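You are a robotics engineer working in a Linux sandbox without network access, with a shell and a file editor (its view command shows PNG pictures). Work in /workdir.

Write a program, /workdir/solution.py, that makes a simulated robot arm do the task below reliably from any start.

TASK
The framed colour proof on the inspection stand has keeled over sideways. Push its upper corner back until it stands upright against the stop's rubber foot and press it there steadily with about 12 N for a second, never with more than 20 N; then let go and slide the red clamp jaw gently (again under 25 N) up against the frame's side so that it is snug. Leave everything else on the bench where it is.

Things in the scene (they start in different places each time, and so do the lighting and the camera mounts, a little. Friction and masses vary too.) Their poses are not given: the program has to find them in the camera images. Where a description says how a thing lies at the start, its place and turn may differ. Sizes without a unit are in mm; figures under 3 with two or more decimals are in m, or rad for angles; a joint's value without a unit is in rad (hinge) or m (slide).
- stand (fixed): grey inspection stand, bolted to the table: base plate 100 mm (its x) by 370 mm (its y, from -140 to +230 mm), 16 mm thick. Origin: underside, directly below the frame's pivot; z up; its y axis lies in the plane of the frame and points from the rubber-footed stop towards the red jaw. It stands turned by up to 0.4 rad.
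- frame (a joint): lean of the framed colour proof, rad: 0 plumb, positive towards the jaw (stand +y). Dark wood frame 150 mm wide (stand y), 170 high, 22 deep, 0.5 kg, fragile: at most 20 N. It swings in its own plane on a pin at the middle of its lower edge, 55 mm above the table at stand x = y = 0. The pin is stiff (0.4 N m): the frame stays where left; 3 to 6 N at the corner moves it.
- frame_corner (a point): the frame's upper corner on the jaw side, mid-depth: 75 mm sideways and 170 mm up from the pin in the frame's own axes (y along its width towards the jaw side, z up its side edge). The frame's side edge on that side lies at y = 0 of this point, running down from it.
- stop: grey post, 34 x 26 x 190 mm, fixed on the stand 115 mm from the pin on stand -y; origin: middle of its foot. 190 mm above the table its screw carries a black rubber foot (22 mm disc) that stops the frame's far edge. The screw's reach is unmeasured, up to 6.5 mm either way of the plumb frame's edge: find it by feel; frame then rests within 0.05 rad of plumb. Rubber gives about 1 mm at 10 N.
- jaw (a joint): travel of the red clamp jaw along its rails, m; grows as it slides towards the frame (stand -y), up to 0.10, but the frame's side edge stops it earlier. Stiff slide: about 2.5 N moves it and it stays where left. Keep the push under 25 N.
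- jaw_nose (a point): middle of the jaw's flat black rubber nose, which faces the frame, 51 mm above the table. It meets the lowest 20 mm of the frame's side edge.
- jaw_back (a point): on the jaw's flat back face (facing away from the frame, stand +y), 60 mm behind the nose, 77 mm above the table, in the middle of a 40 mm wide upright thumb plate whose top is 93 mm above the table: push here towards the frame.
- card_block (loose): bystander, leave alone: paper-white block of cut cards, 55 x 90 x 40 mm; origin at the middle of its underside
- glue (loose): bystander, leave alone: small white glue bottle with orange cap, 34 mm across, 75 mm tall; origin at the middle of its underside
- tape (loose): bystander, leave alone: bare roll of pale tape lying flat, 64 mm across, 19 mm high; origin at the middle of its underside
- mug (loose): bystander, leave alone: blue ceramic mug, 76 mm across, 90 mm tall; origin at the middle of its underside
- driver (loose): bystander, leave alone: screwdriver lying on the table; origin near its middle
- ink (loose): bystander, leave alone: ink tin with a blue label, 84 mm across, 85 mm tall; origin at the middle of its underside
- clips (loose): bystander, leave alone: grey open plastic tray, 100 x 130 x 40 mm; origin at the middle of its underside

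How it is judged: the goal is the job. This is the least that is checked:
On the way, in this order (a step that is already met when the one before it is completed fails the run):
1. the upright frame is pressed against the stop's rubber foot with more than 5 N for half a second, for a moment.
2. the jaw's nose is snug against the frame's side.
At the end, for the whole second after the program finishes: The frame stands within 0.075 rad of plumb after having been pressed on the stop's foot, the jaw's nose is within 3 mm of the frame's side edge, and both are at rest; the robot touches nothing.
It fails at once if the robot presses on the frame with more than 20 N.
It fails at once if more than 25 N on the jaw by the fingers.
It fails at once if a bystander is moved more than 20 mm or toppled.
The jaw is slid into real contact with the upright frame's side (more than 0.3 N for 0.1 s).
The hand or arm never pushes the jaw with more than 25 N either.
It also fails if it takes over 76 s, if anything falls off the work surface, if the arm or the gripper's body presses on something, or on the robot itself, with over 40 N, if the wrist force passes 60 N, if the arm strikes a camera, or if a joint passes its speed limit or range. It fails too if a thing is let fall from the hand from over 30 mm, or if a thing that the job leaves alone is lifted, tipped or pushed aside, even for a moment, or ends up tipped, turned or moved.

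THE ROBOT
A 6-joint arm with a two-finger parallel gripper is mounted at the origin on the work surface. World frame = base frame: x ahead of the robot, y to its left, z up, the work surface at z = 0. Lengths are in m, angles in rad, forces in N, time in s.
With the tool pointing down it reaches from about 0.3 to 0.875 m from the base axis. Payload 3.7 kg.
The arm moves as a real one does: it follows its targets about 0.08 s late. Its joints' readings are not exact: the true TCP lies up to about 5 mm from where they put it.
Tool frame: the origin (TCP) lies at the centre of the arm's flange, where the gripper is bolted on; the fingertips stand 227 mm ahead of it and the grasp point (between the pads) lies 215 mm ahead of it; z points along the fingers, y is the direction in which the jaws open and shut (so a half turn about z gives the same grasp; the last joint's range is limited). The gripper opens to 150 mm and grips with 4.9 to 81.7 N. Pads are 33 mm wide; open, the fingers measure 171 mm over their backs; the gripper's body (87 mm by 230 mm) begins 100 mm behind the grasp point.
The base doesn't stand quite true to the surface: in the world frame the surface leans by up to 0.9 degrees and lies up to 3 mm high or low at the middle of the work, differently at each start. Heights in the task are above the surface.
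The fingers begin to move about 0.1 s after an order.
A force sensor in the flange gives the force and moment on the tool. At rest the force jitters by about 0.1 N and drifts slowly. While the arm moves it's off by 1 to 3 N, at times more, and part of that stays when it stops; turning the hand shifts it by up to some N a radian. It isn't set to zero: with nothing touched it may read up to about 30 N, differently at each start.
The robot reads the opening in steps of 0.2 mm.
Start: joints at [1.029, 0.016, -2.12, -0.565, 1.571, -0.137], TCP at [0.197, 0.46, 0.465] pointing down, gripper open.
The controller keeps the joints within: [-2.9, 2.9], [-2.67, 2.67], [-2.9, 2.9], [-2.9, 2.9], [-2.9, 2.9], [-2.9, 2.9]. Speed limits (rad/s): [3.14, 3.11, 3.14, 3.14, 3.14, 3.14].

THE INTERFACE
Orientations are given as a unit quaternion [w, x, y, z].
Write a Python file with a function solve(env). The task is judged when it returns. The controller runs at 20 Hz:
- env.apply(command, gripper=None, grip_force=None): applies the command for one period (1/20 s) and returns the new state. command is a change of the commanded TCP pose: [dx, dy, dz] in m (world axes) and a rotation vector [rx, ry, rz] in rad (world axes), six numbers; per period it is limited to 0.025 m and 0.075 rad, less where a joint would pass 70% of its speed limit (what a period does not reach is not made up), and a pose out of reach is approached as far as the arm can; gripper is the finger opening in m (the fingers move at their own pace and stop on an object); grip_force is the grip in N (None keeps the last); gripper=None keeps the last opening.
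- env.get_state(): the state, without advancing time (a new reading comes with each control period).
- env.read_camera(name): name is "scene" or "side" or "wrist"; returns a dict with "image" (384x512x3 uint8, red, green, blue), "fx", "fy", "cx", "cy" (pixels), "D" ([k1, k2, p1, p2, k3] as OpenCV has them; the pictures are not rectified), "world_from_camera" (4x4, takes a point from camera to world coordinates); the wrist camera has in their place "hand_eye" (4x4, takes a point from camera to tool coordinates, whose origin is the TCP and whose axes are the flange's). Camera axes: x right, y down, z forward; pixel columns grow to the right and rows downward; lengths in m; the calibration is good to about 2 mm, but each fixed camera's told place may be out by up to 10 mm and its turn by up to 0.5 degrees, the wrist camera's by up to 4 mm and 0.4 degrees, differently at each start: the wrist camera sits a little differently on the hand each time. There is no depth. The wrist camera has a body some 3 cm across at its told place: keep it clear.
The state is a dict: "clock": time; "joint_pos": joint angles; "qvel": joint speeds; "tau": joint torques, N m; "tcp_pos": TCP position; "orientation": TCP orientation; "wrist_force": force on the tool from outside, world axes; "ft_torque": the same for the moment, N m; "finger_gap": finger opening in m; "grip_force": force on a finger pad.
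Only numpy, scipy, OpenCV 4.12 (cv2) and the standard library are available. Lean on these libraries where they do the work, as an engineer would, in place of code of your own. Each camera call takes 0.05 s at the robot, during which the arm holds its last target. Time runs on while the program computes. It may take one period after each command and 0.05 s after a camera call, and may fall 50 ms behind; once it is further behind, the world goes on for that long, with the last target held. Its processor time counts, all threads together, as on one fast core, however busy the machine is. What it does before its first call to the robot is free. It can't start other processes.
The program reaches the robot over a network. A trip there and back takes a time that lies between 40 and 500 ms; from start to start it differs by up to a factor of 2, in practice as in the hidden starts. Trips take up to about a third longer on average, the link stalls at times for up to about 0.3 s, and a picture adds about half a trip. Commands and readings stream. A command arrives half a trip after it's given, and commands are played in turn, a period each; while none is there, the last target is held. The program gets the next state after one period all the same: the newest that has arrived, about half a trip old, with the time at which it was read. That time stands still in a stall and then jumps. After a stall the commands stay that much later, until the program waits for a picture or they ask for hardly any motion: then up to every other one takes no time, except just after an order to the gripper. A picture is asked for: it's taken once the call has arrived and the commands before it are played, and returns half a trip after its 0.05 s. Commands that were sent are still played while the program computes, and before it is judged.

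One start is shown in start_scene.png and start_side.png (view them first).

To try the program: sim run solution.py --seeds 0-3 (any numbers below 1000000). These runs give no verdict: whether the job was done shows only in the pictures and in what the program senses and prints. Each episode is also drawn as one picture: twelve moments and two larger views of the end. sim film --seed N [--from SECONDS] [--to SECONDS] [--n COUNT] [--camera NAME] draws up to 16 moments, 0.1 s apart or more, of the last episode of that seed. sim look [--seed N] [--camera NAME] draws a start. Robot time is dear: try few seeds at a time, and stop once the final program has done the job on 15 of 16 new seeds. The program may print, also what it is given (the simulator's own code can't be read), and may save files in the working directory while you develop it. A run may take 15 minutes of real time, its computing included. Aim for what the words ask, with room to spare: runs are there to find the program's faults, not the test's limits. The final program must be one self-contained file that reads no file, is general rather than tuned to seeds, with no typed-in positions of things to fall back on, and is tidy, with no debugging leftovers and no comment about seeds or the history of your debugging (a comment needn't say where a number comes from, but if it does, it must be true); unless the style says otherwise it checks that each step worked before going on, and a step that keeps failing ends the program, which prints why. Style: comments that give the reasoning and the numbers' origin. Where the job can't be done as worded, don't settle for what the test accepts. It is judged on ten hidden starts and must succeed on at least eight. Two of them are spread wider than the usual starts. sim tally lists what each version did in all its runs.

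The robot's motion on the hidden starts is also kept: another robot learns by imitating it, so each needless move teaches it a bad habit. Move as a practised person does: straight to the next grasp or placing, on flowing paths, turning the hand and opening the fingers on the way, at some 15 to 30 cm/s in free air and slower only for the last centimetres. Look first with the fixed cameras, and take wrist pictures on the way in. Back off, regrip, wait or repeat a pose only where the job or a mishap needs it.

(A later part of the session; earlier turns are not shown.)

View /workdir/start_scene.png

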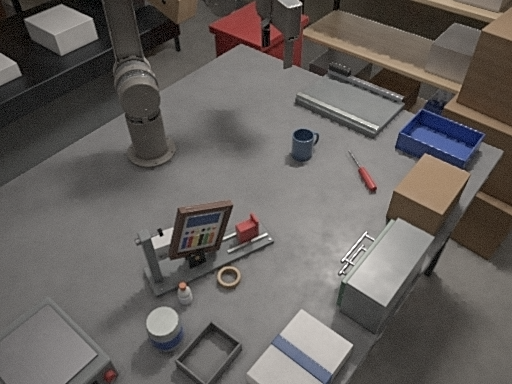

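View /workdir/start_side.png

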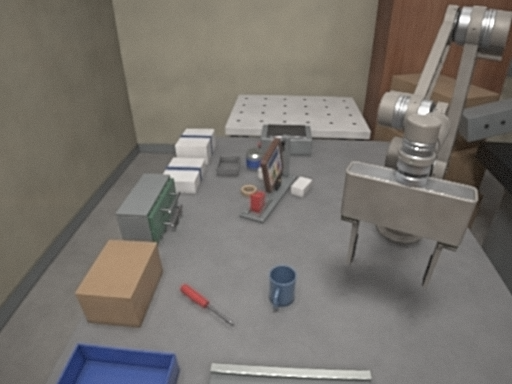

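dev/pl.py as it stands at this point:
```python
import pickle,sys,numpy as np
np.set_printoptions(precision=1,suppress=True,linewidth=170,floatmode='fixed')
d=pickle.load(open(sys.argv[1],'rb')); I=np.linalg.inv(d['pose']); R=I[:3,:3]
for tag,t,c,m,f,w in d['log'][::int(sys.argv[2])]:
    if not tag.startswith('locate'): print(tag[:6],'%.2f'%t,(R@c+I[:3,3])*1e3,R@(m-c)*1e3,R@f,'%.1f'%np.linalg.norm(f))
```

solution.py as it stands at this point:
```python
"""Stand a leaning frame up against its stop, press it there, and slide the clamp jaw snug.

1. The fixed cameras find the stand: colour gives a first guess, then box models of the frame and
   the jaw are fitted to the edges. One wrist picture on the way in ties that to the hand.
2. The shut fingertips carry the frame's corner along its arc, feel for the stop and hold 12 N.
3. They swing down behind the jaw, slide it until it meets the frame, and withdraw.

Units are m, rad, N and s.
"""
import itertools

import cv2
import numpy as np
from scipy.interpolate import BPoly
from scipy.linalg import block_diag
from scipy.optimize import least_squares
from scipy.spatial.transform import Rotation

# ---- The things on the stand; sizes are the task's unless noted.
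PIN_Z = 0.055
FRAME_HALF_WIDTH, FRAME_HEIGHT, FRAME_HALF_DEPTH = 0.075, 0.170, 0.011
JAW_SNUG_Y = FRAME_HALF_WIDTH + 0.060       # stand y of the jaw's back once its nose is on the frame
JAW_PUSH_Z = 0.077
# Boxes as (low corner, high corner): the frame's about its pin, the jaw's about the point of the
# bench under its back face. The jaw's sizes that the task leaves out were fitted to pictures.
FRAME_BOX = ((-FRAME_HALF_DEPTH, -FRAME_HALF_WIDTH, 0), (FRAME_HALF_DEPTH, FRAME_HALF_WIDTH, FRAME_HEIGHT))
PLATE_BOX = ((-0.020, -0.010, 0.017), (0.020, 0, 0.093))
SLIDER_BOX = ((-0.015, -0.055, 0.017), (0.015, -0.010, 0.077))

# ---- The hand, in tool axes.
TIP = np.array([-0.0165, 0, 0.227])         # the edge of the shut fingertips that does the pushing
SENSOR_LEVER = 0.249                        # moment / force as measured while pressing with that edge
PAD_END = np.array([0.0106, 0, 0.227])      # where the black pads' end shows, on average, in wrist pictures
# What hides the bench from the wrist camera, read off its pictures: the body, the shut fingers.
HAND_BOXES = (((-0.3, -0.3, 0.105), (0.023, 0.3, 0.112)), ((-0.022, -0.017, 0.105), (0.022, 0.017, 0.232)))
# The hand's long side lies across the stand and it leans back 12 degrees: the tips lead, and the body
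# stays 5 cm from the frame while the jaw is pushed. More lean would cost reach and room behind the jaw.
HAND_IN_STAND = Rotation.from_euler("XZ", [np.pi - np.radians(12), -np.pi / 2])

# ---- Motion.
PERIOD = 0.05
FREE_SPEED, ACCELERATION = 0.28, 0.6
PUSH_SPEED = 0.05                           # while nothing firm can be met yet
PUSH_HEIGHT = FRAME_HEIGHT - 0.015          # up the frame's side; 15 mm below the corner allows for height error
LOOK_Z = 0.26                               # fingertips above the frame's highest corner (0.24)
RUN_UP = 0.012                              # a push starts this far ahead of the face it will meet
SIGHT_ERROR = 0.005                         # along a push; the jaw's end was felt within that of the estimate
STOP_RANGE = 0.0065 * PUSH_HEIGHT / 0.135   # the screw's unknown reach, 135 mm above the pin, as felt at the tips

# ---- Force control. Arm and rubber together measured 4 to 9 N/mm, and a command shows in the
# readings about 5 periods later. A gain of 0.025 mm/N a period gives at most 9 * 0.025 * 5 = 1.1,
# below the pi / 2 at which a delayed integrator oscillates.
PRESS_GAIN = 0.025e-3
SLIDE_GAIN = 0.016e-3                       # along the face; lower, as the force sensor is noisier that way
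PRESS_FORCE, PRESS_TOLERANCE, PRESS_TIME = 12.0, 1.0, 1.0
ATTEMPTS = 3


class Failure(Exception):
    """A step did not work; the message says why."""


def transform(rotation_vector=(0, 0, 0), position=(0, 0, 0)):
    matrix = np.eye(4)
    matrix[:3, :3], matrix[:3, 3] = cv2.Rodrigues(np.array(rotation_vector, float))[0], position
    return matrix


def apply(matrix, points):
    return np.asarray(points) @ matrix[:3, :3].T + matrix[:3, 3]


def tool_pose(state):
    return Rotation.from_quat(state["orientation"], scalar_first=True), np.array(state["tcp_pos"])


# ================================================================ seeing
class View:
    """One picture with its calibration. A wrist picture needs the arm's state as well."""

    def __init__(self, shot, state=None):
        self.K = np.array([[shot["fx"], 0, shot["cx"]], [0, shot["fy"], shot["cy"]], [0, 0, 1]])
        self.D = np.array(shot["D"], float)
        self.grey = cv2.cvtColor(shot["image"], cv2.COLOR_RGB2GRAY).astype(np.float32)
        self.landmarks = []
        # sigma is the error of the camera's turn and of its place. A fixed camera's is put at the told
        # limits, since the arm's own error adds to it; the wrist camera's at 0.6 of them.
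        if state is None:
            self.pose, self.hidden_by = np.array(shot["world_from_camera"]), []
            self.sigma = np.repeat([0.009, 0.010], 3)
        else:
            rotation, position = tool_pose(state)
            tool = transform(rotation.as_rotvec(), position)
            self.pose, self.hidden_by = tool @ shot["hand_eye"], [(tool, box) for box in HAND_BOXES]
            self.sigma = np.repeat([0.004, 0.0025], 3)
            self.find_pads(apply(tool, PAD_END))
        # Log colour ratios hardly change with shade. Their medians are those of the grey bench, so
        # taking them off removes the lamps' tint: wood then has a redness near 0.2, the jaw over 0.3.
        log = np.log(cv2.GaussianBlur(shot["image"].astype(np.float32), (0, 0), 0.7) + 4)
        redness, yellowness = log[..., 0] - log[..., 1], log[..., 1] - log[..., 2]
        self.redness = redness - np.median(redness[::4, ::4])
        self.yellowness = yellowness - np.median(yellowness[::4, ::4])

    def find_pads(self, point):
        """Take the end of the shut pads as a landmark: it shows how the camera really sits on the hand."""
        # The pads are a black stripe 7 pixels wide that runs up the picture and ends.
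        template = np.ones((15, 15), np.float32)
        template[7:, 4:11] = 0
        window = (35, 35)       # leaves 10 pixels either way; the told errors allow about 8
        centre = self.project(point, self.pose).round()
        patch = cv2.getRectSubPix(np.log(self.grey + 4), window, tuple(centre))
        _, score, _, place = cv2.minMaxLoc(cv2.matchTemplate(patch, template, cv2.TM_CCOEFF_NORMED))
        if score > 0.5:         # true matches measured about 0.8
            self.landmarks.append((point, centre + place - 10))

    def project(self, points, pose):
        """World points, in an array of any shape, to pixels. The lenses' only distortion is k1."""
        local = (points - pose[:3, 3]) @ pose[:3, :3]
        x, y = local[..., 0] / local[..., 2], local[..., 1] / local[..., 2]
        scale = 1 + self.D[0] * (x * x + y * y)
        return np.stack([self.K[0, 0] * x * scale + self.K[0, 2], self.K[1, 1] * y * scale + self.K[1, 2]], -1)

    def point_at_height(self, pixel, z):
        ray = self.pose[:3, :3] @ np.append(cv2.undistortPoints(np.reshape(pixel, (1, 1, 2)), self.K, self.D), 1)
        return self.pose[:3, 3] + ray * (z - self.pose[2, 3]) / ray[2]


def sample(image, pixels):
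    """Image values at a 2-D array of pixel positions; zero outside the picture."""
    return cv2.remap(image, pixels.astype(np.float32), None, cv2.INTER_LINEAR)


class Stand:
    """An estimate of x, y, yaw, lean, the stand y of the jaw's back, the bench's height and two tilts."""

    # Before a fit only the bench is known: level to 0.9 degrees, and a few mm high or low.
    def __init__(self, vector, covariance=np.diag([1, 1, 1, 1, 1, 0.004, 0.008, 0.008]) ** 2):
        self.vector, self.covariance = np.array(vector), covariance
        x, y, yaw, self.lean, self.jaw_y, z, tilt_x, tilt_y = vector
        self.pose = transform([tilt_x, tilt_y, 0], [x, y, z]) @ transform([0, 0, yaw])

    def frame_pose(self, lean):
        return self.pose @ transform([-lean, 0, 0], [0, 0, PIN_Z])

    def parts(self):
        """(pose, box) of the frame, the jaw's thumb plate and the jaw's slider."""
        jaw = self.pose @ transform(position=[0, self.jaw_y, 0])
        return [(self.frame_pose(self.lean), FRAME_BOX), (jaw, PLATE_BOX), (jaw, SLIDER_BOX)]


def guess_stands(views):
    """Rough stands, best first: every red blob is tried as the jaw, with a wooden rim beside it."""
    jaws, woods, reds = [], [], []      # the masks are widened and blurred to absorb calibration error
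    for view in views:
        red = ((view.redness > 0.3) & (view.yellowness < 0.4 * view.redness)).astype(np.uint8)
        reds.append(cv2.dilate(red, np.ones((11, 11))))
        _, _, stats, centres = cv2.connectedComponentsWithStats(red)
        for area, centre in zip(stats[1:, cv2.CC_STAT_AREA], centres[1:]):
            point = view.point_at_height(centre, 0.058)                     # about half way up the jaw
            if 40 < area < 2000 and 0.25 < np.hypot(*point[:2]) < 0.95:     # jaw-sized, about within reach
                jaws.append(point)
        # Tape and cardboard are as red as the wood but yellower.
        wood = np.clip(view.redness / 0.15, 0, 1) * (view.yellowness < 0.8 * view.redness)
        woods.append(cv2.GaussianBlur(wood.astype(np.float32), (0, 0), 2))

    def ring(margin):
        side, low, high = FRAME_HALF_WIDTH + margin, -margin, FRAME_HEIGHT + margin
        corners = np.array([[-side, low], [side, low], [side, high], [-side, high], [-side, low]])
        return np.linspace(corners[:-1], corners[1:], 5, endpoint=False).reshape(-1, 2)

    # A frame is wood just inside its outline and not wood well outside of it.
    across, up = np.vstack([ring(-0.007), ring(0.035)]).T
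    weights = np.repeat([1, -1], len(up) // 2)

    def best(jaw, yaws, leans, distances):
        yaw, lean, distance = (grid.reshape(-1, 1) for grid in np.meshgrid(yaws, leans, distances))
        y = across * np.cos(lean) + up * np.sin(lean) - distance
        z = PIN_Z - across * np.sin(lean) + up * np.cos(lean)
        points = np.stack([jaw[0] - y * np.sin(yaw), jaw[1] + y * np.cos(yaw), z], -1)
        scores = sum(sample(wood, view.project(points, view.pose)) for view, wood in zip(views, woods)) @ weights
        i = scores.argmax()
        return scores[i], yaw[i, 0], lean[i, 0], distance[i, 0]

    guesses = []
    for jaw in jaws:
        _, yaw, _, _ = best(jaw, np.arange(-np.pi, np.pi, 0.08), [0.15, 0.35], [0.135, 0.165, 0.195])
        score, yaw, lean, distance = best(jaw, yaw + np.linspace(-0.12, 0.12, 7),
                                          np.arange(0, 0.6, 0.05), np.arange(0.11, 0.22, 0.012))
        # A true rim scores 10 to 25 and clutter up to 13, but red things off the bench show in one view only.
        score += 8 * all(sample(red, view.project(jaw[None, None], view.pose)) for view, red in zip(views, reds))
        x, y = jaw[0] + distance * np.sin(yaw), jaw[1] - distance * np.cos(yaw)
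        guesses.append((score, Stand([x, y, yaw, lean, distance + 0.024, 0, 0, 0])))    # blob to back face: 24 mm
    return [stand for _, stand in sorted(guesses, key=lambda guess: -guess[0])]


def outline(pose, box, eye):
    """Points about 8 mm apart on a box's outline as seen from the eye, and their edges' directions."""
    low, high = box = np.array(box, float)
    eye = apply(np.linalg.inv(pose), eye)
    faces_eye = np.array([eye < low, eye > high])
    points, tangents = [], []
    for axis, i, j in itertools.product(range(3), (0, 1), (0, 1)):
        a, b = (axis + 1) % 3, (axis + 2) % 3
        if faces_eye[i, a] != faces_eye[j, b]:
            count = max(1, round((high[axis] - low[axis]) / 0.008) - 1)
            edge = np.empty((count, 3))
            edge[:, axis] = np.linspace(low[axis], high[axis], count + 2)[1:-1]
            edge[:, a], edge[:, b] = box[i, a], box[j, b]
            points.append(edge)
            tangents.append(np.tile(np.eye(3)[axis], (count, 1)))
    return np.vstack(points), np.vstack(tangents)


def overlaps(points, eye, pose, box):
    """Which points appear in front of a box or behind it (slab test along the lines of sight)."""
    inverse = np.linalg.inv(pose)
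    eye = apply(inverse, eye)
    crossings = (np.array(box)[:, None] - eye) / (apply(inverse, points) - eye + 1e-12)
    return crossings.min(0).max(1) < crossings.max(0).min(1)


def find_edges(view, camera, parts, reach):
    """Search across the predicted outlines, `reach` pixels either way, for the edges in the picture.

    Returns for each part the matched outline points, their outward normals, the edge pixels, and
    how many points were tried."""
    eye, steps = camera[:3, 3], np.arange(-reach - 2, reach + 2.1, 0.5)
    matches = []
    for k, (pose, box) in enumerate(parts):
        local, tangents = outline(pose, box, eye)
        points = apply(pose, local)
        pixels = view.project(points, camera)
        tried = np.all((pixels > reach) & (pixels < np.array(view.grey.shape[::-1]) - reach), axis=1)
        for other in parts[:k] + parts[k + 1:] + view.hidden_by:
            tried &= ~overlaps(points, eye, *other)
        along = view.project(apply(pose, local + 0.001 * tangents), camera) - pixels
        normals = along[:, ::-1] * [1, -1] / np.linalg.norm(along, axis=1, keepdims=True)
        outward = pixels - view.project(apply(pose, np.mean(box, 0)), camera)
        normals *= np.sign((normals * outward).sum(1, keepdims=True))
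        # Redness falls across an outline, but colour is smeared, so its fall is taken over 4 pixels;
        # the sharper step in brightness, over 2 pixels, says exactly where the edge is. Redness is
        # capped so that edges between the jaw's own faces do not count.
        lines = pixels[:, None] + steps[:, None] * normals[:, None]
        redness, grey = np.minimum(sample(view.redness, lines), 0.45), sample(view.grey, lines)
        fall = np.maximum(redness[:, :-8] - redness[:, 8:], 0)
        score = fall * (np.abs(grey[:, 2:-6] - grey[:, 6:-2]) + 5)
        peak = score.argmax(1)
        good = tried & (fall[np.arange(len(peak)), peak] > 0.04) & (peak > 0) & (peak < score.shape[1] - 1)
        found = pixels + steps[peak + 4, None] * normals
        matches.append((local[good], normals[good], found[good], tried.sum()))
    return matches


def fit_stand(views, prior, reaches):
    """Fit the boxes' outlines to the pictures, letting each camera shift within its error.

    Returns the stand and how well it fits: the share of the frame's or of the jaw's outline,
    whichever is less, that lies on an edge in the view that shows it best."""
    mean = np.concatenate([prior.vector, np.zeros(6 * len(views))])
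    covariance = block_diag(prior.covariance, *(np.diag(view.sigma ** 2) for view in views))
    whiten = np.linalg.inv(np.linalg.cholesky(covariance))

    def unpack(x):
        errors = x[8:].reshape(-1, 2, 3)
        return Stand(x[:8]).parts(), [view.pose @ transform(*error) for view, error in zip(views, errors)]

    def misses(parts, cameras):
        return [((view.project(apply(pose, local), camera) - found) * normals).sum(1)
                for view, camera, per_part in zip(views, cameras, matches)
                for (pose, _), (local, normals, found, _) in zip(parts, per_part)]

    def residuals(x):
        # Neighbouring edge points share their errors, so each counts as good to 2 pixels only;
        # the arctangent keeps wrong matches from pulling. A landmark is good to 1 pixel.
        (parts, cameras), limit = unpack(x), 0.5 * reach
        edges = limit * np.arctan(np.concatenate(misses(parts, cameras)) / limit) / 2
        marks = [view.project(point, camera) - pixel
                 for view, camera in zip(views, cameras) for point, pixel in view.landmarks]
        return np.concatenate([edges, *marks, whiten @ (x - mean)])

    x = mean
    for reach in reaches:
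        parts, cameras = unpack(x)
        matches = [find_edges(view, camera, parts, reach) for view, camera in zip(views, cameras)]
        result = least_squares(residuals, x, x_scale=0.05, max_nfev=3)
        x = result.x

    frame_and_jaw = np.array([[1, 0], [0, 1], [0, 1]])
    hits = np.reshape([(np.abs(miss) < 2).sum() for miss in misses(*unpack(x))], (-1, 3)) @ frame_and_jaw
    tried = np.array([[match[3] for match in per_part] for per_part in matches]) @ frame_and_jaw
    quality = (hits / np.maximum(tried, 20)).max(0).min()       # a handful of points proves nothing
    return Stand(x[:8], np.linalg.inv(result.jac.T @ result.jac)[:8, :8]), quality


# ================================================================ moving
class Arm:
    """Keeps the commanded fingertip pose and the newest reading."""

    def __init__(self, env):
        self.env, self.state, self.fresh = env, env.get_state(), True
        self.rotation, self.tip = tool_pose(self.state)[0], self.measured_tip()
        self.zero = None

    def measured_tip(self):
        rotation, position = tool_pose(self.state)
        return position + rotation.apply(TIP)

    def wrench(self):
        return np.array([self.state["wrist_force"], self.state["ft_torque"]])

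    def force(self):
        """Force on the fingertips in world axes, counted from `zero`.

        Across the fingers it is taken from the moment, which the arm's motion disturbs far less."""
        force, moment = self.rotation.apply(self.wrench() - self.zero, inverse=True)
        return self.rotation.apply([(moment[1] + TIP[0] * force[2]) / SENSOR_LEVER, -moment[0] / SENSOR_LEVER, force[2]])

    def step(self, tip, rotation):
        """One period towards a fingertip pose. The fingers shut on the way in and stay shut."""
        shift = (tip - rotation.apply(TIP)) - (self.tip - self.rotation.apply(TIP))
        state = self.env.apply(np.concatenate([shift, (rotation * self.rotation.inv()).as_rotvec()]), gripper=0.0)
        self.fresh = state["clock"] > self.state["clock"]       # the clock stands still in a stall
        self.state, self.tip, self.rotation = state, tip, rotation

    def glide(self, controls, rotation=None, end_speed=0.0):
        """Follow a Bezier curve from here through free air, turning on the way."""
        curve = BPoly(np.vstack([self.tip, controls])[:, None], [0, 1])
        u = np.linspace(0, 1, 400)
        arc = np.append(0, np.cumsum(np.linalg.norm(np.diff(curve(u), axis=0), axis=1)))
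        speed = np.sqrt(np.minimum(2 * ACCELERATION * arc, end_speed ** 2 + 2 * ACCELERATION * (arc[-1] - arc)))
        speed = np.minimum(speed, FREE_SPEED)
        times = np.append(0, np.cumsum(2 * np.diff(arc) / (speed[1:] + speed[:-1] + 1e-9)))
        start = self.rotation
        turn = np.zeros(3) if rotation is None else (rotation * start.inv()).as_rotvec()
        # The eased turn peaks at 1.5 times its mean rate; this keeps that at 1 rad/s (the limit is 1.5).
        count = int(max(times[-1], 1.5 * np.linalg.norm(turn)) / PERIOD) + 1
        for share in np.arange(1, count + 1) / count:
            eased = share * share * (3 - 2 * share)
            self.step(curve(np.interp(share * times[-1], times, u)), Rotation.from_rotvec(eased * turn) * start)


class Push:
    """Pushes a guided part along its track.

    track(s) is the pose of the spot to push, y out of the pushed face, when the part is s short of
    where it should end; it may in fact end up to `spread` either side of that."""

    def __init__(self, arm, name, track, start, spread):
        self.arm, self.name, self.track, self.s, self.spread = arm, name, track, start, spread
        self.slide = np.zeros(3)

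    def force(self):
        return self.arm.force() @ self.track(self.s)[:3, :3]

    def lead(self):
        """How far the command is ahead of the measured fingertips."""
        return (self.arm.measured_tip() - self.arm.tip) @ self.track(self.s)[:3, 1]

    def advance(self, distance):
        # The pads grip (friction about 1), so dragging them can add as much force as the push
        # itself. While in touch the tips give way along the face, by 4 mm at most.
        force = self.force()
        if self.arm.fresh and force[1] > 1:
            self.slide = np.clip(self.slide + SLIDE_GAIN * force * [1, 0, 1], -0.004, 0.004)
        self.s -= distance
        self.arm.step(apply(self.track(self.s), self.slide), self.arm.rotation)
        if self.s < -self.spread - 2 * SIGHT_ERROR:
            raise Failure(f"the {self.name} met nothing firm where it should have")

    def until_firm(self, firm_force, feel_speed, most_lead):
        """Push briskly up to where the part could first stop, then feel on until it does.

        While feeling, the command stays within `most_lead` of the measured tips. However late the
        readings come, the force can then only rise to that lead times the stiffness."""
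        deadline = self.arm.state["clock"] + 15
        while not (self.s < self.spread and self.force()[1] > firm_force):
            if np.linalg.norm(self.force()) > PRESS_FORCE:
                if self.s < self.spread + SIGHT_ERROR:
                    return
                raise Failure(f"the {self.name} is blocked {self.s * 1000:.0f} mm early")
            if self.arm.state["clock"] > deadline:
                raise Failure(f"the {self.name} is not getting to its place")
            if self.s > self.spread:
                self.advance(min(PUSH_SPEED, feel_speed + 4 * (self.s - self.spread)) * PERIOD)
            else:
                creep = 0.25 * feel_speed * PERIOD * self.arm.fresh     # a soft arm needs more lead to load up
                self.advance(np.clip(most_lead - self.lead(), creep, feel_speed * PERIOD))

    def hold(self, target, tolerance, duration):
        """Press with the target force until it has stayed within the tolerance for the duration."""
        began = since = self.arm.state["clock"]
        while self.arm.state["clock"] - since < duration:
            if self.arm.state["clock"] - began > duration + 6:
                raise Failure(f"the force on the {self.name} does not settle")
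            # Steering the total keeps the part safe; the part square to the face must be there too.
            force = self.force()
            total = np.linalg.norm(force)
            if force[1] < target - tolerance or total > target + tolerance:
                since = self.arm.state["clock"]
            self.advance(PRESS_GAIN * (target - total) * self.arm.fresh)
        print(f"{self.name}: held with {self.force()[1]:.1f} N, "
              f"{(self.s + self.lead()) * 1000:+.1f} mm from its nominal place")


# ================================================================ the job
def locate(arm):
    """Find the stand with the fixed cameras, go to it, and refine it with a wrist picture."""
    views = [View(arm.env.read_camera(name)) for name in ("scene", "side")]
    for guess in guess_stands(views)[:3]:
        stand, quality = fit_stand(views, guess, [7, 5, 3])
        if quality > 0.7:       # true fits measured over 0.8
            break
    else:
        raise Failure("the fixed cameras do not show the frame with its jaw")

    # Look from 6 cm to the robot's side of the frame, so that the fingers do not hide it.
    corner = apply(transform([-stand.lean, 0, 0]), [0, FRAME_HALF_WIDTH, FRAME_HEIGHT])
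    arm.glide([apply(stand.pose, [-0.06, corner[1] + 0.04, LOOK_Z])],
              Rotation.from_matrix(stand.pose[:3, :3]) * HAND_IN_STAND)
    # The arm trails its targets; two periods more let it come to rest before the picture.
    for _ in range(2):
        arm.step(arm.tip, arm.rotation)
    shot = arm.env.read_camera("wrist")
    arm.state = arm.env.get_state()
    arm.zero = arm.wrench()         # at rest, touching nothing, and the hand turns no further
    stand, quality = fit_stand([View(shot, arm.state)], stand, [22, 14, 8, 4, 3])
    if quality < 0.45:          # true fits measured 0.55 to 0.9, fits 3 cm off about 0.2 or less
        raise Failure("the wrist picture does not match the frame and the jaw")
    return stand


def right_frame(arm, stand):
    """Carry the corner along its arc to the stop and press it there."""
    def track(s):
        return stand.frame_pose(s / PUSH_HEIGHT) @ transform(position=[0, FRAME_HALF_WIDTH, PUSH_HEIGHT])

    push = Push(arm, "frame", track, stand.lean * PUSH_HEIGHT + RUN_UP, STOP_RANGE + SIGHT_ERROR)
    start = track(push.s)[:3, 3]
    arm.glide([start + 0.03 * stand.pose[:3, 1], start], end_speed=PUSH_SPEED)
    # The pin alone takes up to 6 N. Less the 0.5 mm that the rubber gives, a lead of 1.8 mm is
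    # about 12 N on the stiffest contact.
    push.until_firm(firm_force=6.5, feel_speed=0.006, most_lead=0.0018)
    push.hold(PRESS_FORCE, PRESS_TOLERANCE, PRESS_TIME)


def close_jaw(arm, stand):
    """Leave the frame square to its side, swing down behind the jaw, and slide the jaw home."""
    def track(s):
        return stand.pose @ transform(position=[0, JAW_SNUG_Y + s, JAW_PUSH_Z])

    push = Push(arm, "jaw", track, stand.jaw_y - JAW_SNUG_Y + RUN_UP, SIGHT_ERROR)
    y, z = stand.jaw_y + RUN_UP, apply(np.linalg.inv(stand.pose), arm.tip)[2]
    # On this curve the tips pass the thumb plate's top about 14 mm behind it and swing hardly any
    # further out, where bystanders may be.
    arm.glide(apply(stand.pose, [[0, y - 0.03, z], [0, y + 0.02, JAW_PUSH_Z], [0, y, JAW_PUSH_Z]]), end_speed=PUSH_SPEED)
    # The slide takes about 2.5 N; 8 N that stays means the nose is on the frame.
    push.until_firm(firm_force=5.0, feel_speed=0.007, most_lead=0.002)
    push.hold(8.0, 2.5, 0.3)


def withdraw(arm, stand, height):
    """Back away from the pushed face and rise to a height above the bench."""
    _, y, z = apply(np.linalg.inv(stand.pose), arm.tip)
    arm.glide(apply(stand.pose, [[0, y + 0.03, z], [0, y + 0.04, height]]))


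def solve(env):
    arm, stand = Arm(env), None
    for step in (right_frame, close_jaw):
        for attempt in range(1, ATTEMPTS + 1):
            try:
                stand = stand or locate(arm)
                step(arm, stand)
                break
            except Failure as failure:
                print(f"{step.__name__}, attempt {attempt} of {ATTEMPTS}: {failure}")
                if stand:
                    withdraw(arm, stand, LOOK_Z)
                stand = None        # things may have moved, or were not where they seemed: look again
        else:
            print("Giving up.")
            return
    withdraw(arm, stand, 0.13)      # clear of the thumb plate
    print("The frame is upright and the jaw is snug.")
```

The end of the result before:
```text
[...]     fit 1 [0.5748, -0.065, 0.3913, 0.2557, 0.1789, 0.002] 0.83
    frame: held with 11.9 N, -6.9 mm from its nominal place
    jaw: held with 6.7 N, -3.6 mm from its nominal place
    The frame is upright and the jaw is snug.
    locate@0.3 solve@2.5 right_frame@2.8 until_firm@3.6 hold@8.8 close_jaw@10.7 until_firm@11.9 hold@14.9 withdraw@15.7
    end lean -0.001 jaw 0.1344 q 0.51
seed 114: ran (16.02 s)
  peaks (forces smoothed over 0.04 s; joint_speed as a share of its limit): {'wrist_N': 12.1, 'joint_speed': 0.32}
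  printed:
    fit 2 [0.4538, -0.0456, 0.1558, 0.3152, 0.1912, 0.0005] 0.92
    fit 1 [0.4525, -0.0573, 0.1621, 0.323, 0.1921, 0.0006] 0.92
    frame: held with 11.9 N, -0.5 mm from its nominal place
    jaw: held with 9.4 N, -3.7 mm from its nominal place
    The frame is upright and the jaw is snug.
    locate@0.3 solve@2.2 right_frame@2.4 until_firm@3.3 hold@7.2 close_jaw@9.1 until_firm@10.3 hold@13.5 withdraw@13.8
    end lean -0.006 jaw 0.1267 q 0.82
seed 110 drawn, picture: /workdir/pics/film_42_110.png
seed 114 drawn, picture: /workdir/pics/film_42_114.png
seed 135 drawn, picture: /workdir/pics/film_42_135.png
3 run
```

```bash
cd /workdir; sim film --seed 110 --from 2.5 --to 16 --n 12 --camera side;  sim film --seed 139 --from 11.5 --to 19 --n 8 --camera scene; python3 dev/pl.py dev/data/log_6006.pkl 2 | sed -n '18,85p'
```

```text
picture: /workdir/pics/part_0_110.png
picture: /workdir/pics/part_1_139.png
until_ 4.57 [  0.0  87.8 203.0] [ 0.1  3.5 -0.8] [-2.8  3.7  1.2] 4.8
until_ 4.66 [ -0.1  87.1 203.5] [ 0.3  2.7 -0.4] [-3.5  3.8  1.4] 5.3
until_ 4.76 [ -0.2  86.9 203.6] [0.4 1.7 0.2] [-3.5  3.5  0.7] 5.0
until_ 4.87 [ -0.3  86.6 203.8] [0.6 1.3 0.5] [-3.1  2.9  0.0] 4.2
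until_ 4.97 [ -0.4  86.0 204.2] [0.6 1.6 0.3] [-2.1  3.3  0.9] 4.0
until_ 5.07 [ -0.5  85.6 204.4] [0.7 1.5 0.3] [-1.4  3.2  0.4] 3.5
until_ 5.16 [ -0.5  85.1 204.7] [0.6 1.4 0.3] [-0.6  3.0  0.5] 3.1
until_ 5.27 [ -0.5  84.5 205.1] [0.6 1.5 0.3] [0.3 3.1 0.5] 3.1
until_ 5.37 [ -0.5  84.0 205.4] [0.6 1.5 0.3] [0.8 3.0 0.3] 3.1
until_ 5.46 [ -0.5  83.4 205.7] [0.5 1.5 0.3] [1.3 3.0 0.2] 3.2
until_ 5.57 [ -0.4  82.8 206.1] [0.4 1.5 0.3] [1.7 2.9 0.1] 3.3
until_ 5.65 [ -0.4  82.3 206.4] [0.4 1.6 0.2] [1.9 2.9 0.1] 3.5
until_ 5.77 [ -0.3  81.8 206.7] [0.3 1.5 0.2] [1.9 3.0 0.4] 3.6
until_ 5.85 [ -0.3  81.2 207.0] [0.2 1.6 0.1] [1.9 3.1 0.6] 3.7
until_ 5.97 [ -0.2  80.7 207.3] [0.2 1.5 0.1] [2.0 3.3 0.8] 4.0
until_ 6.07 [ -0.1  80.2 207.6] [0.1 1.6 0.1] [2.0 3.6 1.3] 4.3
until_ 6.15 [ -0.1  79.7 207.9] [ 0.0  1.6 -0.0] [2.1 3.7 1.6] 4.6
until_ 6.27 [  0.0  79.2 208.2] [-0.0  1.5 -0.0] [2.2 3.9 2.3] 5.1
until_ 6.37 [  0.1  78.6 208.6] [-0.1  1.6 -0.2] [2.4 4.2 2.8] 5.6
until_ 6.46 [  0.1  78.2 208.9] [-0.2  1.5 -0.2] [2.0 4.2 3.1] 5.6
until_ 6.56 [  0.2  77.7 209.3] [-0.2  1.5 -0.3] [1.4 4.2 3.0] 5.4
until_ 6.67 [  0.2  77.1 209.7] [-0.2  1.6 -0.4] [1.0 4.8 2.8] 5.7
until_ 6.77 [  0.3  76.8 209.9] [-0.3  1.7 -0.5] [2.3 6.6 0.5] 7.0
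hold/a 6.86 [  0.4  76.5 210.0] [-0.5  1.9 -0.6] [ 3.6  7.7 -1.0] 8.6
hold/a 6.97 [  0.5  76.4 210.1] [-0.6  2.0 -0.6] [ 4.3  8.3 -1.9] 9.5
hold/a 7.07 [  0.6  76.3 210.1] [-0.7  2.1 -0.6] [ 4.1  8.8 -2.0] 9.9
hold/a 7.17 [  0.8  76.2 210.0] [-0.8  2.2 -0.6] [ 3.6  9.0 -2.1] 9.9
hold/a 7.26 [  0.9  76.1 210.0] [-0.9  2.3 -0.5] [ 3.3  9.4 -2.0] 10.2
hold/a 7.37 [  1.0  76.0 210.0] [-1.0  2.4 -0.5] [ 2.9  9.6 -2.3] 10.3
hold/a 7.47 [  1.1  75.9 210.0] [-1.1  2.5 -0.5] [ 2.4  9.7 -2.5] 10.3
hold/a 7.57 [  1.1  75.8 209.9] [-1.2  2.5 -0.4] [ 2.2 10.0 -2.1] 10.5
hold/a 7.66 [  1.2  75.7 209.9] [-1.2  2.6 -0.4] [ 1.8 10.1 -2.1] 10.5
hold/a 7.77 [  1.3  75.7 209.9] [-1.3  2.7 -0.4] [ 1.4 10.3 -2.2] 10.7
hold/a 7.86 [  1.3  75.6 209.8] [-1.3  2.7 -0.3] [ 1.2 10.5 -2.1] 10.8
hold/a 7.95 [  1.3  75.5 209.8] [-1.3  2.8 -0.3] [ 1.0 10.7 -1.9] 10.9
hold/a 8.05 [  1.4  75.5 209.8] [-1.3  2.8 -0.3] [ 0.8 10.9 -1.7] 11.0
hold/a 8.17 [  1.4  75.4 209.7] [-1.4  2.9 -0.3] [ 0.7 11.1 -1.6] 11.2
hold/a 8.27 [  1.4  75.4 209.7] [-1.4  2.9 -0.2] [ 0.5 11.2 -1.3] 11.3
hold/a 8.36 [  1.4  75.4 209.7] [-1.4  2.9 -0.2] [ 0.5 11.2 -1.4] 11.3
hold/a 8.46 [  1.4  75.3 209.7] [-1.4  3.0 -0.2] [ 0.3 11.3 -1.2] 11.4
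hold/a 8.57 [  1.5  75.3 209.6] [-1.4  3.0 -0.2] [ 0.3 11.5 -1.2] 11.6
hold/a 8.67 [  1.5  75.3 209.6] [-1.4  3.0 -0.1] [ 0.3 11.6 -0.9] 11.7
hold/a 8.76 [  1.5  75.3 209.6] [-1.4  3.0 -0.1] [ 0.2 11.7 -1.0] 11.7
hold/a 8.87 [  1.5  75.2 209.6] [-1.4  3.0 -0.1] [ 0.2 11.8 -0.9] 11.8
hold/a 8.97 [  1.5  75.2 209.5] [-1.4  3.1 -0.1] [ 0.2 11.8 -0.8] 11.8
hold/a 9.07 [  1.5  75.2 209.5] [-1.4  3.1 -0.1] [ 0.1 11.8 -0.7] 11.8
hold/a 9.17 [  1.5  75.2 209.5] [-1.5  3.1 -0.0] [ 0.1 11.8 -0.8] 11.8
close_ 9.27 [  1.5  78.1 209.5] [-1.4  0.2 -0.0] [ 0.1 11.9 -0.5] 11.9
close_ 9.35 [  1.3  86.5 209.0] [-1.3 -8.2  0.4] [-0.3 11.7 -0.9] 11.8
close_ 9.47 [  1.2 100.5 207.1] [ -1.0 -21.7   2.4] [-0.4 -0.1 -1.0] 1.1
close_ 9.57 [  0.9 119.6 202.0] [  0.2 -33.3   7.9] [ 0.0 -0.4  0.2] 0.4
close_ 9.66 [  0.7 142.7 191.4] [  0.9 -42.1  16.8] [ 0.1 -0.2  0.4] 0.4
close_ 9.76 [  0.5 164.9 175.8] [  1.0 -44.0  26.7] [0.2 0.2 1.0] 1.0
close_ 9.87 [  0.3 184.3 156.8] [  0.6 -38.2  33.7] [0.1 0.3 0.9] 1.0
close_ 9.97 [  0.1 200.6 135.1] [  0.4 -32.2  39.2] [0.0 0.3 0.5] 0.5
close_ 10.07 [  0.1 212.5 113.5] [  0.0 -24.9  40.9] [0.1 0.6 1.5] 1.6
close_ 10.17 [  0.0 219.0  95.7] [  0.2 -15.5  37.0] [-0.0  0.4  0.5] 0.6
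close_ 10.27 [  0.0 220.7  82.5] [-0.0 -6.0 28.7] [0.1 0.6 0.6] 0.8
close_ 10.37 [  0.0 216.5  77.0] [-0.5  4.0 16.2] [ 0.1  0.2 -0.4] 0.5
until_ 10.47 [  0.0 211.5  77.0] [-0.8  9.9  3.5] [ 0.2  0.3 -0.8] 0.9
until_ 10.56 [  0.0 206.5  77.0] [-1.3 11.3 -1.2] [-0.0  0.1 -0.2] 0.3
until_ 10.66 [  0.0 201.5  77.0] [-0.6 10.8 -0.7] [ 0.1  0.0 -0.1] 0.1
until_ 10.77 [  0.0 196.5  77.0] [ 0.4 10.0  0.8] [-0.0 -0.3 -0.7] 0.8
until_ 10.85 [  0.0 191.5  77.0] [ 0.3 11.1  1.0] [ 0.9  2.6 -1.4] 3.1
until_ 10.97 [  0.0 186.5  76.9] [ 0.3 10.3  1.0] [ 1.1  2.7 -0.2] 3.0
until_ 11.05 [  0.1 181.5  76.9] [ 0.3 10.9  0.9] [1.0 2.7 0.2] 2.9
until_ 11.17 [  0.1 176.5  77.0] [0.3 9.9 0.9] [1.0 2.8 1.3] 3.3
until_ 11.26 [  0.1 171.5  77.0] [ 0.3 10.2  0.8] [0.9 2.7 1.3] 3.1
```

View /workdir/pics/part_0_110.png

View /workdir/pics/part_1_139.png

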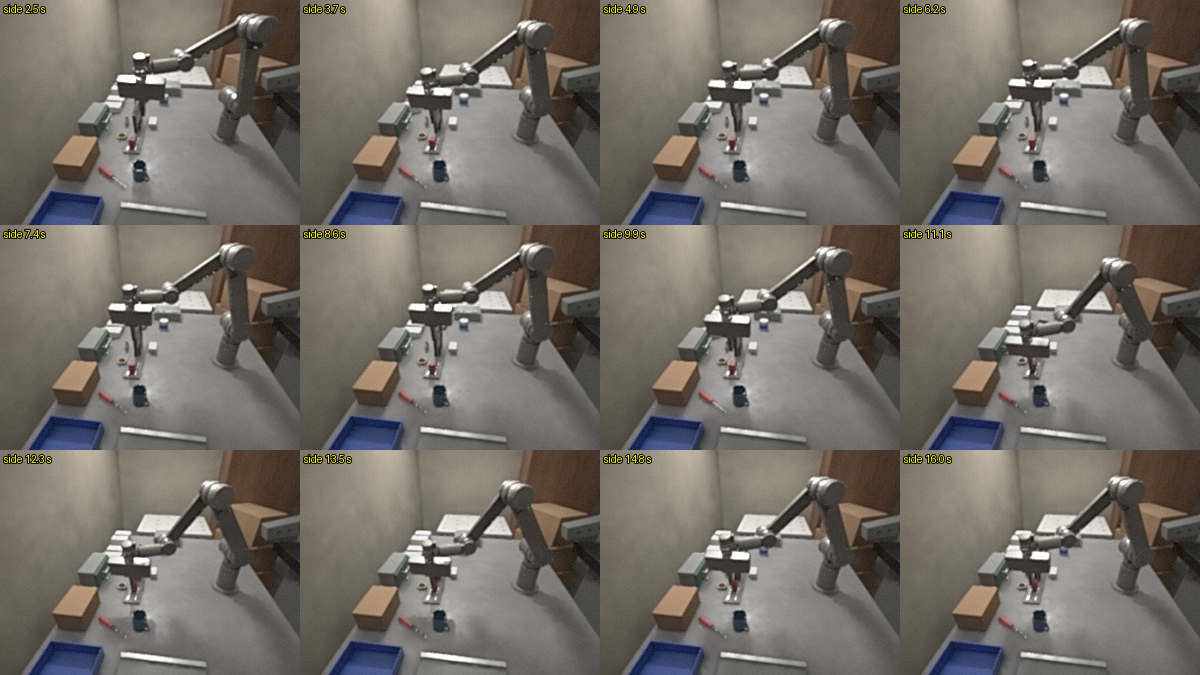

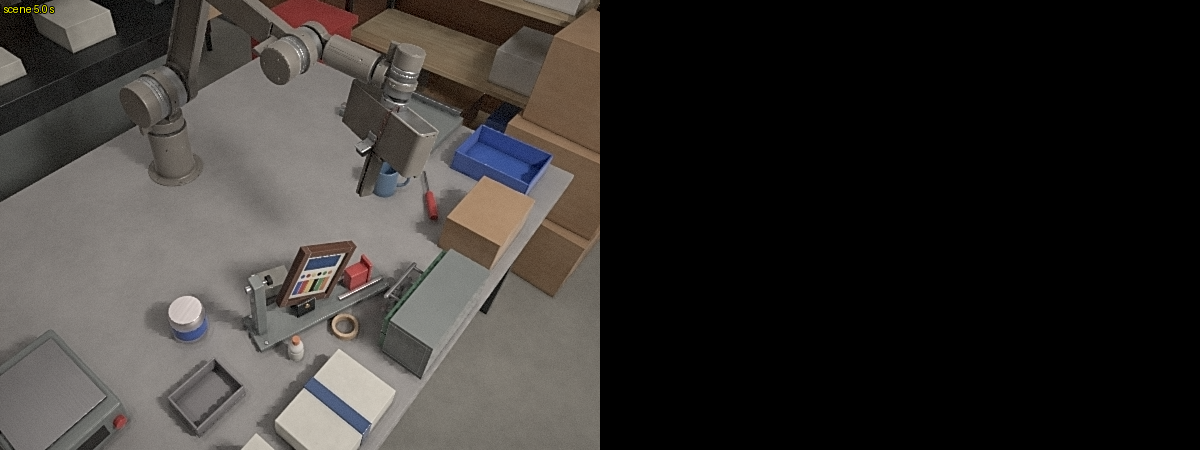

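```bash
cd /workdir; sed -i 's/^# stays 5 cm from the frame while the jaw is pushed. More lean/# stays clear of the frame while the jaw is pushed. More lean/' solution.py; sed -n '1,175p' solution.py; sed -n '/^def locate/,$p' solution.py; awk 'length>120' solution.py
```

```text
"""Stand a leaning frame up against its stop, press it there, and slide the clamp jaw snug.

1. The fixed cameras find the stand: colour gives a first guess, then box models of the frame and
   the jaw are fitted to the edges. One wrist picture on the way in ties that to the hand.
2. The shut fingertips carry the frame's corner along its arc, feel for the stop and hold 12 N.
3. They swing down behind the jaw, slide it until it meets the frame, and withdraw.

Units are m, rad, N and s.
"""
import itertools

import cv2
import numpy as np
from scipy.interpolate import BPoly
from scipy.linalg import block_diag
from scipy.optimize import least_squares
from scipy.spatial.transform import Rotation

# ---- The things on the stand; sizes are the task's unless noted.
PIN_Z = 0.055
FRAME_HALF_WIDTH, FRAME_HEIGHT, FRAME_HALF_DEPTH = 0.075, 0.170, 0.011
JAW_SNUG_Y = FRAME_HALF_WIDTH + 0.060       # stand y of the jaw's back once its nose is on the frame
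JAW_PUSH_Z = 0.077
# Boxes as (low corner, high corner): the frame's about its pin, the jaw's about the point of the
# bench under its back face. The jaw's sizes that the task leaves out were fitted to pictures.
FRAME_BOX = ((-FRAME_HALF_DEPTH, -FRAME_HALF_WIDTH, 0), (FRAME_HALF_DEPTH, FRAME_HALF_WIDTH, FRAME_HEIGHT))
PLATE_BOX = ((-0.020, -0.010, 0.017), (0.020, 0, 0.093))
SLIDER_BOX = ((-0.015, -0.055, 0.017), (0.015, -0.010, 0.077))

# ---- The hand, in tool axes.
TIP = np.array([-0.0165, 0, 0.227])         # the edge of the shut fingertips that does the pushing
SENSOR_LEVER = 0.249                        # moment / force as measured while pressing with that edge
PAD_END = np.array([0.0106, 0, 0.227])      # where the black pads' end shows, on average, in wrist pictures
# What hides the bench from the wrist camera, read off its pictures: the body, the shut fingers.
HAND_BOXES = (((-0.3, -0.3, 0.105), (0.023, 0.3, 0.112)), ((-0.022, -0.017, 0.105), (0.022, 0.017, 0.232)))
# The hand's long side lies across the stand and it leans back 12 degrees: the tips lead, and the body
# stays clear of the frame while the jaw is pushed. More lean would cost reach and room behind the jaw.
HAND_IN_STAND = Rotation.from_euler("XZ", [np.pi - np.radians(12), -np.pi / 2])

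# ---- Motion.
PERIOD = 0.05
FREE_SPEED, ACCELERATION = 0.28, 0.6
PUSH_SPEED = 0.05                           # while nothing firm can be met yet
PUSH_HEIGHT = FRAME_HEIGHT - 0.015          # up the frame's side; 15 mm below the corner allows for height error
LOOK_Z = 0.26                               # fingertips above the frame's highest corner (0.24)
RUN_UP = 0.012                              # a push starts this far ahead of the face it will meet
SIGHT_ERROR = 0.005                         # along a push; the jaw's end was felt within that of the estimate
STOP_RANGE = 0.0065 * PUSH_HEIGHT / 0.135   # the screw's unknown reach, 135 mm above the pin, as felt at the tips

# ---- Force control. Arm and rubber together measured 4 to 9 N/mm, and a command shows in the
# readings about 5 periods later. A gain of 0.025 mm/N a period gives at most 9 * 0.025 * 5 = 1.1,
# below the pi / 2 at which a delayed integrator oscillates.
PRESS_GAIN = 0.025e-3
SLIDE_GAIN = 0.016e-3                       # along the face; lower, as the force sensor is noisier that way
PRESS_FORCE, PRESS_TOLERANCE, PRESS_TIME = 12.0, 1.0, 1.0
ATTEMPTS = 3


class Failure(Exception):
    """A step did not work; the message says why."""


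def transform(rotation_vector=(0, 0, 0), position=(0, 0, 0)):
    matrix = np.eye(4)
    matrix[:3, :3], matrix[:3, 3] = cv2.Rodrigues(np.array(rotation_vector, float))[0], position
    return matrix


def apply(matrix, points):
    return np.asarray(points) @ matrix[:3, :3].T + matrix[:3, 3]


def tool_pose(state):
    return Rotation.from_quat(state["orientation"], scalar_first=True), np.array(state["tcp_pos"])


# ================================================================ seeing
class View:
    """One picture with its calibration. A wrist picture needs the arm's state as well."""

    def __init__(self, shot, state=None):
        self.K = np.array([[shot["fx"], 0, shot["cx"]], [0, shot["fy"], shot["cy"]], [0, 0, 1]])
        self.D = np.array(shot["D"], float)
        self.grey = cv2.cvtColor(shot["image"], cv2.COLOR_RGB2GRAY).astype(np.float32)
        self.landmarks = []
        # sigma is the error of the camera's turn and of its place. A fixed camera's is put at the told
        # limits, since the arm's own error adds to it; the wrist camera's at 0.6 of them.
        if state is None:
            self.pose, self.hidden_by = np.array(shot["world_from_camera"]), []
            self.sigma = np.repeat([0.009, 0.010], 3)
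        else:
            rotation, position = tool_pose(state)
            tool = transform(rotation.as_rotvec(), position)
            self.pose, self.hidden_by = tool @ shot["hand_eye"], [(tool, box) for box in HAND_BOXES]
            self.sigma = np.repeat([0.004, 0.0025], 3)
            self.find_pads(apply(tool, PAD_END))
        # Log colour ratios hardly change with shade. Their medians are those of the grey bench, so
        # taking them off removes the lamps' tint: wood then has a redness near 0.2, the jaw over 0.3.
        log = np.log(cv2.GaussianBlur(shot["image"].astype(np.float32), (0, 0), 0.7) + 4)
        redness, yellowness = log[..., 0] - log[..., 1], log[..., 1] - log[..., 2]
        self.redness = redness - np.median(redness[::4, ::4])
        self.yellowness = yellowness - np.median(yellowness[::4, ::4])

    def find_pads(self, point):
        """Take the end of the shut pads as a landmark: it shows how the camera really sits on the hand."""
        # The pads are a black stripe 7 pixels wide that runs up the picture and ends.
        template = np.ones((15, 15), np.float32)
        template[7:, 4:11] = 0
        window = (35, 35)       # leaves 10 pixels either way; the told errors allow about 8
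        centre = self.project(point, self.pose).round()
        patch = cv2.getRectSubPix(np.log(self.grey + 4), window, tuple(centre))
        _, score, _, place = cv2.minMaxLoc(cv2.matchTemplate(patch, template, cv2.TM_CCOEFF_NORMED))
        if score > 0.5:         # true matches measured about 0.8
            self.landmarks.append((point, centre + place - 10))

    def project(self, points, pose):
        """World points, in an array of any shape, to pixels. The lenses' only distortion is k1."""
        local = (points - pose[:3, 3]) @ pose[:3, :3]
        x, y = local[..., 0] / local[..., 2], local[..., 1] / local[..., 2]
        scale = 1 + self.D[0] * (x * x + y * y)
        return np.stack([self.K[0, 0] * x * scale + self.K[0, 2], self.K[1, 1] * y * scale + self.K[1, 2]], -1)

    def point_at_height(self, pixel, z):
        ray = self.pose[:3, :3] @ np.append(cv2.undistortPoints(np.reshape(pixel, (1, 1, 2)), self.K, self.D), 1)
        return self.pose[:3, 3] + ray * (z - self.pose[2, 3]) / ray[2]


def sample(image, pixels):
    """Image values at a 2-D array of pixel positions; zero outside the picture."""
    return cv2.remap(image, pixels.astype(np.float32), None, cv2.INTER_LINEAR)


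class Stand:
    """An estimate of x, y, yaw, lean, the stand y of the jaw's back, the bench's height and two tilts."""

    # Before a fit only the bench is known: level to 0.9 degrees, and a few mm high or low.
    def __init__(self, vector, covariance=np.diag([1, 1, 1, 1, 1, 0.004, 0.008, 0.008]) ** 2):
        self.vector, self.covariance = np.array(vector), covariance
        x, y, yaw, self.lean, self.jaw_y, z, tilt_x, tilt_y = vector
        self.pose = transform([tilt_x, tilt_y, 0], [x, y, z]) @ transform([0, 0, yaw])

    def frame_pose(self, lean):
        return self.pose @ transform([-lean, 0, 0], [0, 0, PIN_Z])

    def parts(self):
        """(pose, box) of the frame, the jaw's thumb plate and the jaw's slider."""
        jaw = self.pose @ transform(position=[0, self.jaw_y, 0])
        return [(self.frame_pose(self.lean), FRAME_BOX), (jaw, PLATE_BOX), (jaw, SLIDER_BOX)]


def guess_stands(views):
    """Rough stands, best first: every red blob is tried as the jaw, with a wooden rim beside it."""
    jaws, woods, reds = [], [], []      # the masks are widened and blurred to absorb calibration error
    for view in views:
        red = ((view.redness > 0.3) & (view.yellowness < 0.4 * view.redness)).astype(np.uint8)
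        reds.append(cv2.dilate(red, np.ones((11, 11))))
        _, _, stats, centres = cv2.connectedComponentsWithStats(red)
        for area, centre in zip(stats[1:, cv2.CC_STAT_AREA], centres[1:]):
            point = view.point_at_height(centre, 0.058)                     # about half way up the jaw
            if 40 < area < 2000 and 0.25 < np.hypot(*point[:2]) < 0.95:     # jaw-sized, about within reach
                jaws.append(point)
        # Tape and cardboard are as red as the wood but yellower.
        wood = np.clip(view.redness / 0.15, 0, 1) * (view.yellowness < 0.8 * view.redness)
        woods.append(cv2.GaussianBlur(wood.astype(np.float32), (0, 0), 2))

    def ring(margin):
        side, low, high = FRAME_HALF_WIDTH + margin, -margin, FRAME_HEIGHT + margin
        corners = np.array([[-side, low], [side, low], [side, high], [-side, high], [-side, low]])
        return np.linspace(corners[:-1], corners[1:], 5, endpoint=False).reshape(-1, 2)

    # A frame is wood just inside its outline and not wood well outside of it.
    across, up = np.vstack([ring(-0.007), ring(0.035)]).T
    weights = np.repeat([1, -1], len(up) // 2)

    def best(jaw, yaws, leans, distances):
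def locate(arm):
    """Find the stand with the fixed cameras, go to it, and refine it with a wrist picture."""
    views = [View(arm.env.read_camera(name)) for name in ("scene", "side")]
    for guess in guess_stands(views)[:3]:
        stand, quality = fit_stand(views, guess, [7, 5, 3])
        if quality > 0.7:       # true fits measured over 0.8
            break
    else:
        raise Failure("the fixed cameras do not show the frame with its jaw")

    # Look from 6 cm to the robot's side of the frame, so that the fingers do not hide it.
    corner = apply(transform([-stand.lean, 0, 0]), [0, FRAME_HALF_WIDTH, FRAME_HEIGHT])
    arm.glide([apply(stand.pose, [-0.06, corner[1] + 0.04, LOOK_Z])],
              Rotation.from_matrix(stand.pose[:3, :3]) * HAND_IN_STAND)
    # The arm trails its targets; two periods more let it come to rest before the picture.
    for _ in range(2):
        arm.step(arm.tip, arm.rotation)
    shot = arm.env.read_camera("wrist")
    arm.state = arm.env.get_state()
    arm.zero = arm.wrench()         # at rest, touching nothing, and the hand turns no further
    stand, quality = fit_stand([View(shot, arm.state)], stand, [22, 14, 8, 4, 3])
    if quality < 0.45:          # true fits measured 0.55 to 0.9, fits 3 cm off about 0.2 or less
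        raise Failure("the wrist picture does not match the frame and the jaw")
    return stand


def right_frame(arm, stand):
    """Carry the corner along its arc to the stop and press it there."""
    def track(s):
        return stand.frame_pose(s / PUSH_HEIGHT) @ transform(position=[0, FRAME_HALF_WIDTH, PUSH_HEIGHT])

    push = Push(arm, "frame", track, stand.lean * PUSH_HEIGHT + RUN_UP, STOP_RANGE + SIGHT_ERROR)
    start = track(push.s)[:3, 3]
    arm.glide([start + 0.03 * stand.pose[:3, 1], start], end_speed=PUSH_SPEED)
    # The pin alone takes up to 6 N. Less the 0.5 mm that the rubber gives, a lead of 1.8 mm is
    # about 12 N on the stiffest contact.
    push.until_firm(firm_force=6.5, feel_speed=0.006, most_lead=0.0018)
    push.hold(PRESS_FORCE, PRESS_TOLERANCE, PRESS_TIME)


def close_jaw(arm, stand):
    """Leave the frame square to its side, swing down behind the jaw, and slide the jaw home."""
    def track(s):
        return stand.pose @ transform(position=[0, JAW_SNUG_Y + s, JAW_PUSH_Z])

    push = Push(arm, "jaw", track, stand.jaw_y - JAW_SNUG_Y + RUN_UP, SIGHT_ERROR)
    y, z = stand.jaw_y + RUN_UP, apply(np.linalg.inv(stand.pose), arm.tip)[2]
    # On this curve the tips pass the thumb plate's top about 14 mm behind it and swing hardly any
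    # further out, where bystanders may be.
    arm.glide(apply(stand.pose, [[0, y - 0.03, z], [0, y + 0.02, JAW_PUSH_Z], [0, y, JAW_PUSH_Z]]), end_speed=PUSH_SPEED)
    # The slide takes about 2.5 N; 8 N that stays means the nose is on the frame.
    push.until_firm(firm_force=5.0, feel_speed=0.007, most_lead=0.002)
    push.hold(8.0, 2.5, 0.3)


def withdraw(arm, stand, height):
    """Back away from the pushed face and rise to a height above the bench."""
    _, y, z = apply(np.linalg.inv(stand.pose), arm.tip)
    arm.glide(apply(stand.pose, [[0, y + 0.03, z], [0, y + 0.04, height]]))


def solve(env):
    arm, stand = Arm(env), None
    for step in (right_frame, close_jaw):
        for attempt in range(1, ATTEMPTS + 1):
            try:
                stand = stand or locate(arm)
                step(arm, stand)
                break
            except Failure as failure:
                print(f"{step.__name__}, attempt {attempt} of {ATTEMPTS}: {failure}")
                if stand:
                    withdraw(arm, stand, LOOK_Z)
                stand = None        # things may have moved, or were not where they seemed: look again
        else:
            print("Giving up.")
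            return
    withdraw(arm, stand, 0.13)      # clear of the thumb plate
    print("The frame is upright and the jaw is snug.")
        return self.rotation.apply([(moment[1] + TIP[0] * force[2]) / SENSOR_LEVER, -moment[0] / SENSOR_LEVER, force[2]])
    arm.glide(apply(stand.pose, [[0, y - 0.03, z], [0, y + 0.02, JAW_PUSH_Z], [0, y, JAW_PUSH_Z]]), end_speed=PUSH_SPEED)
```

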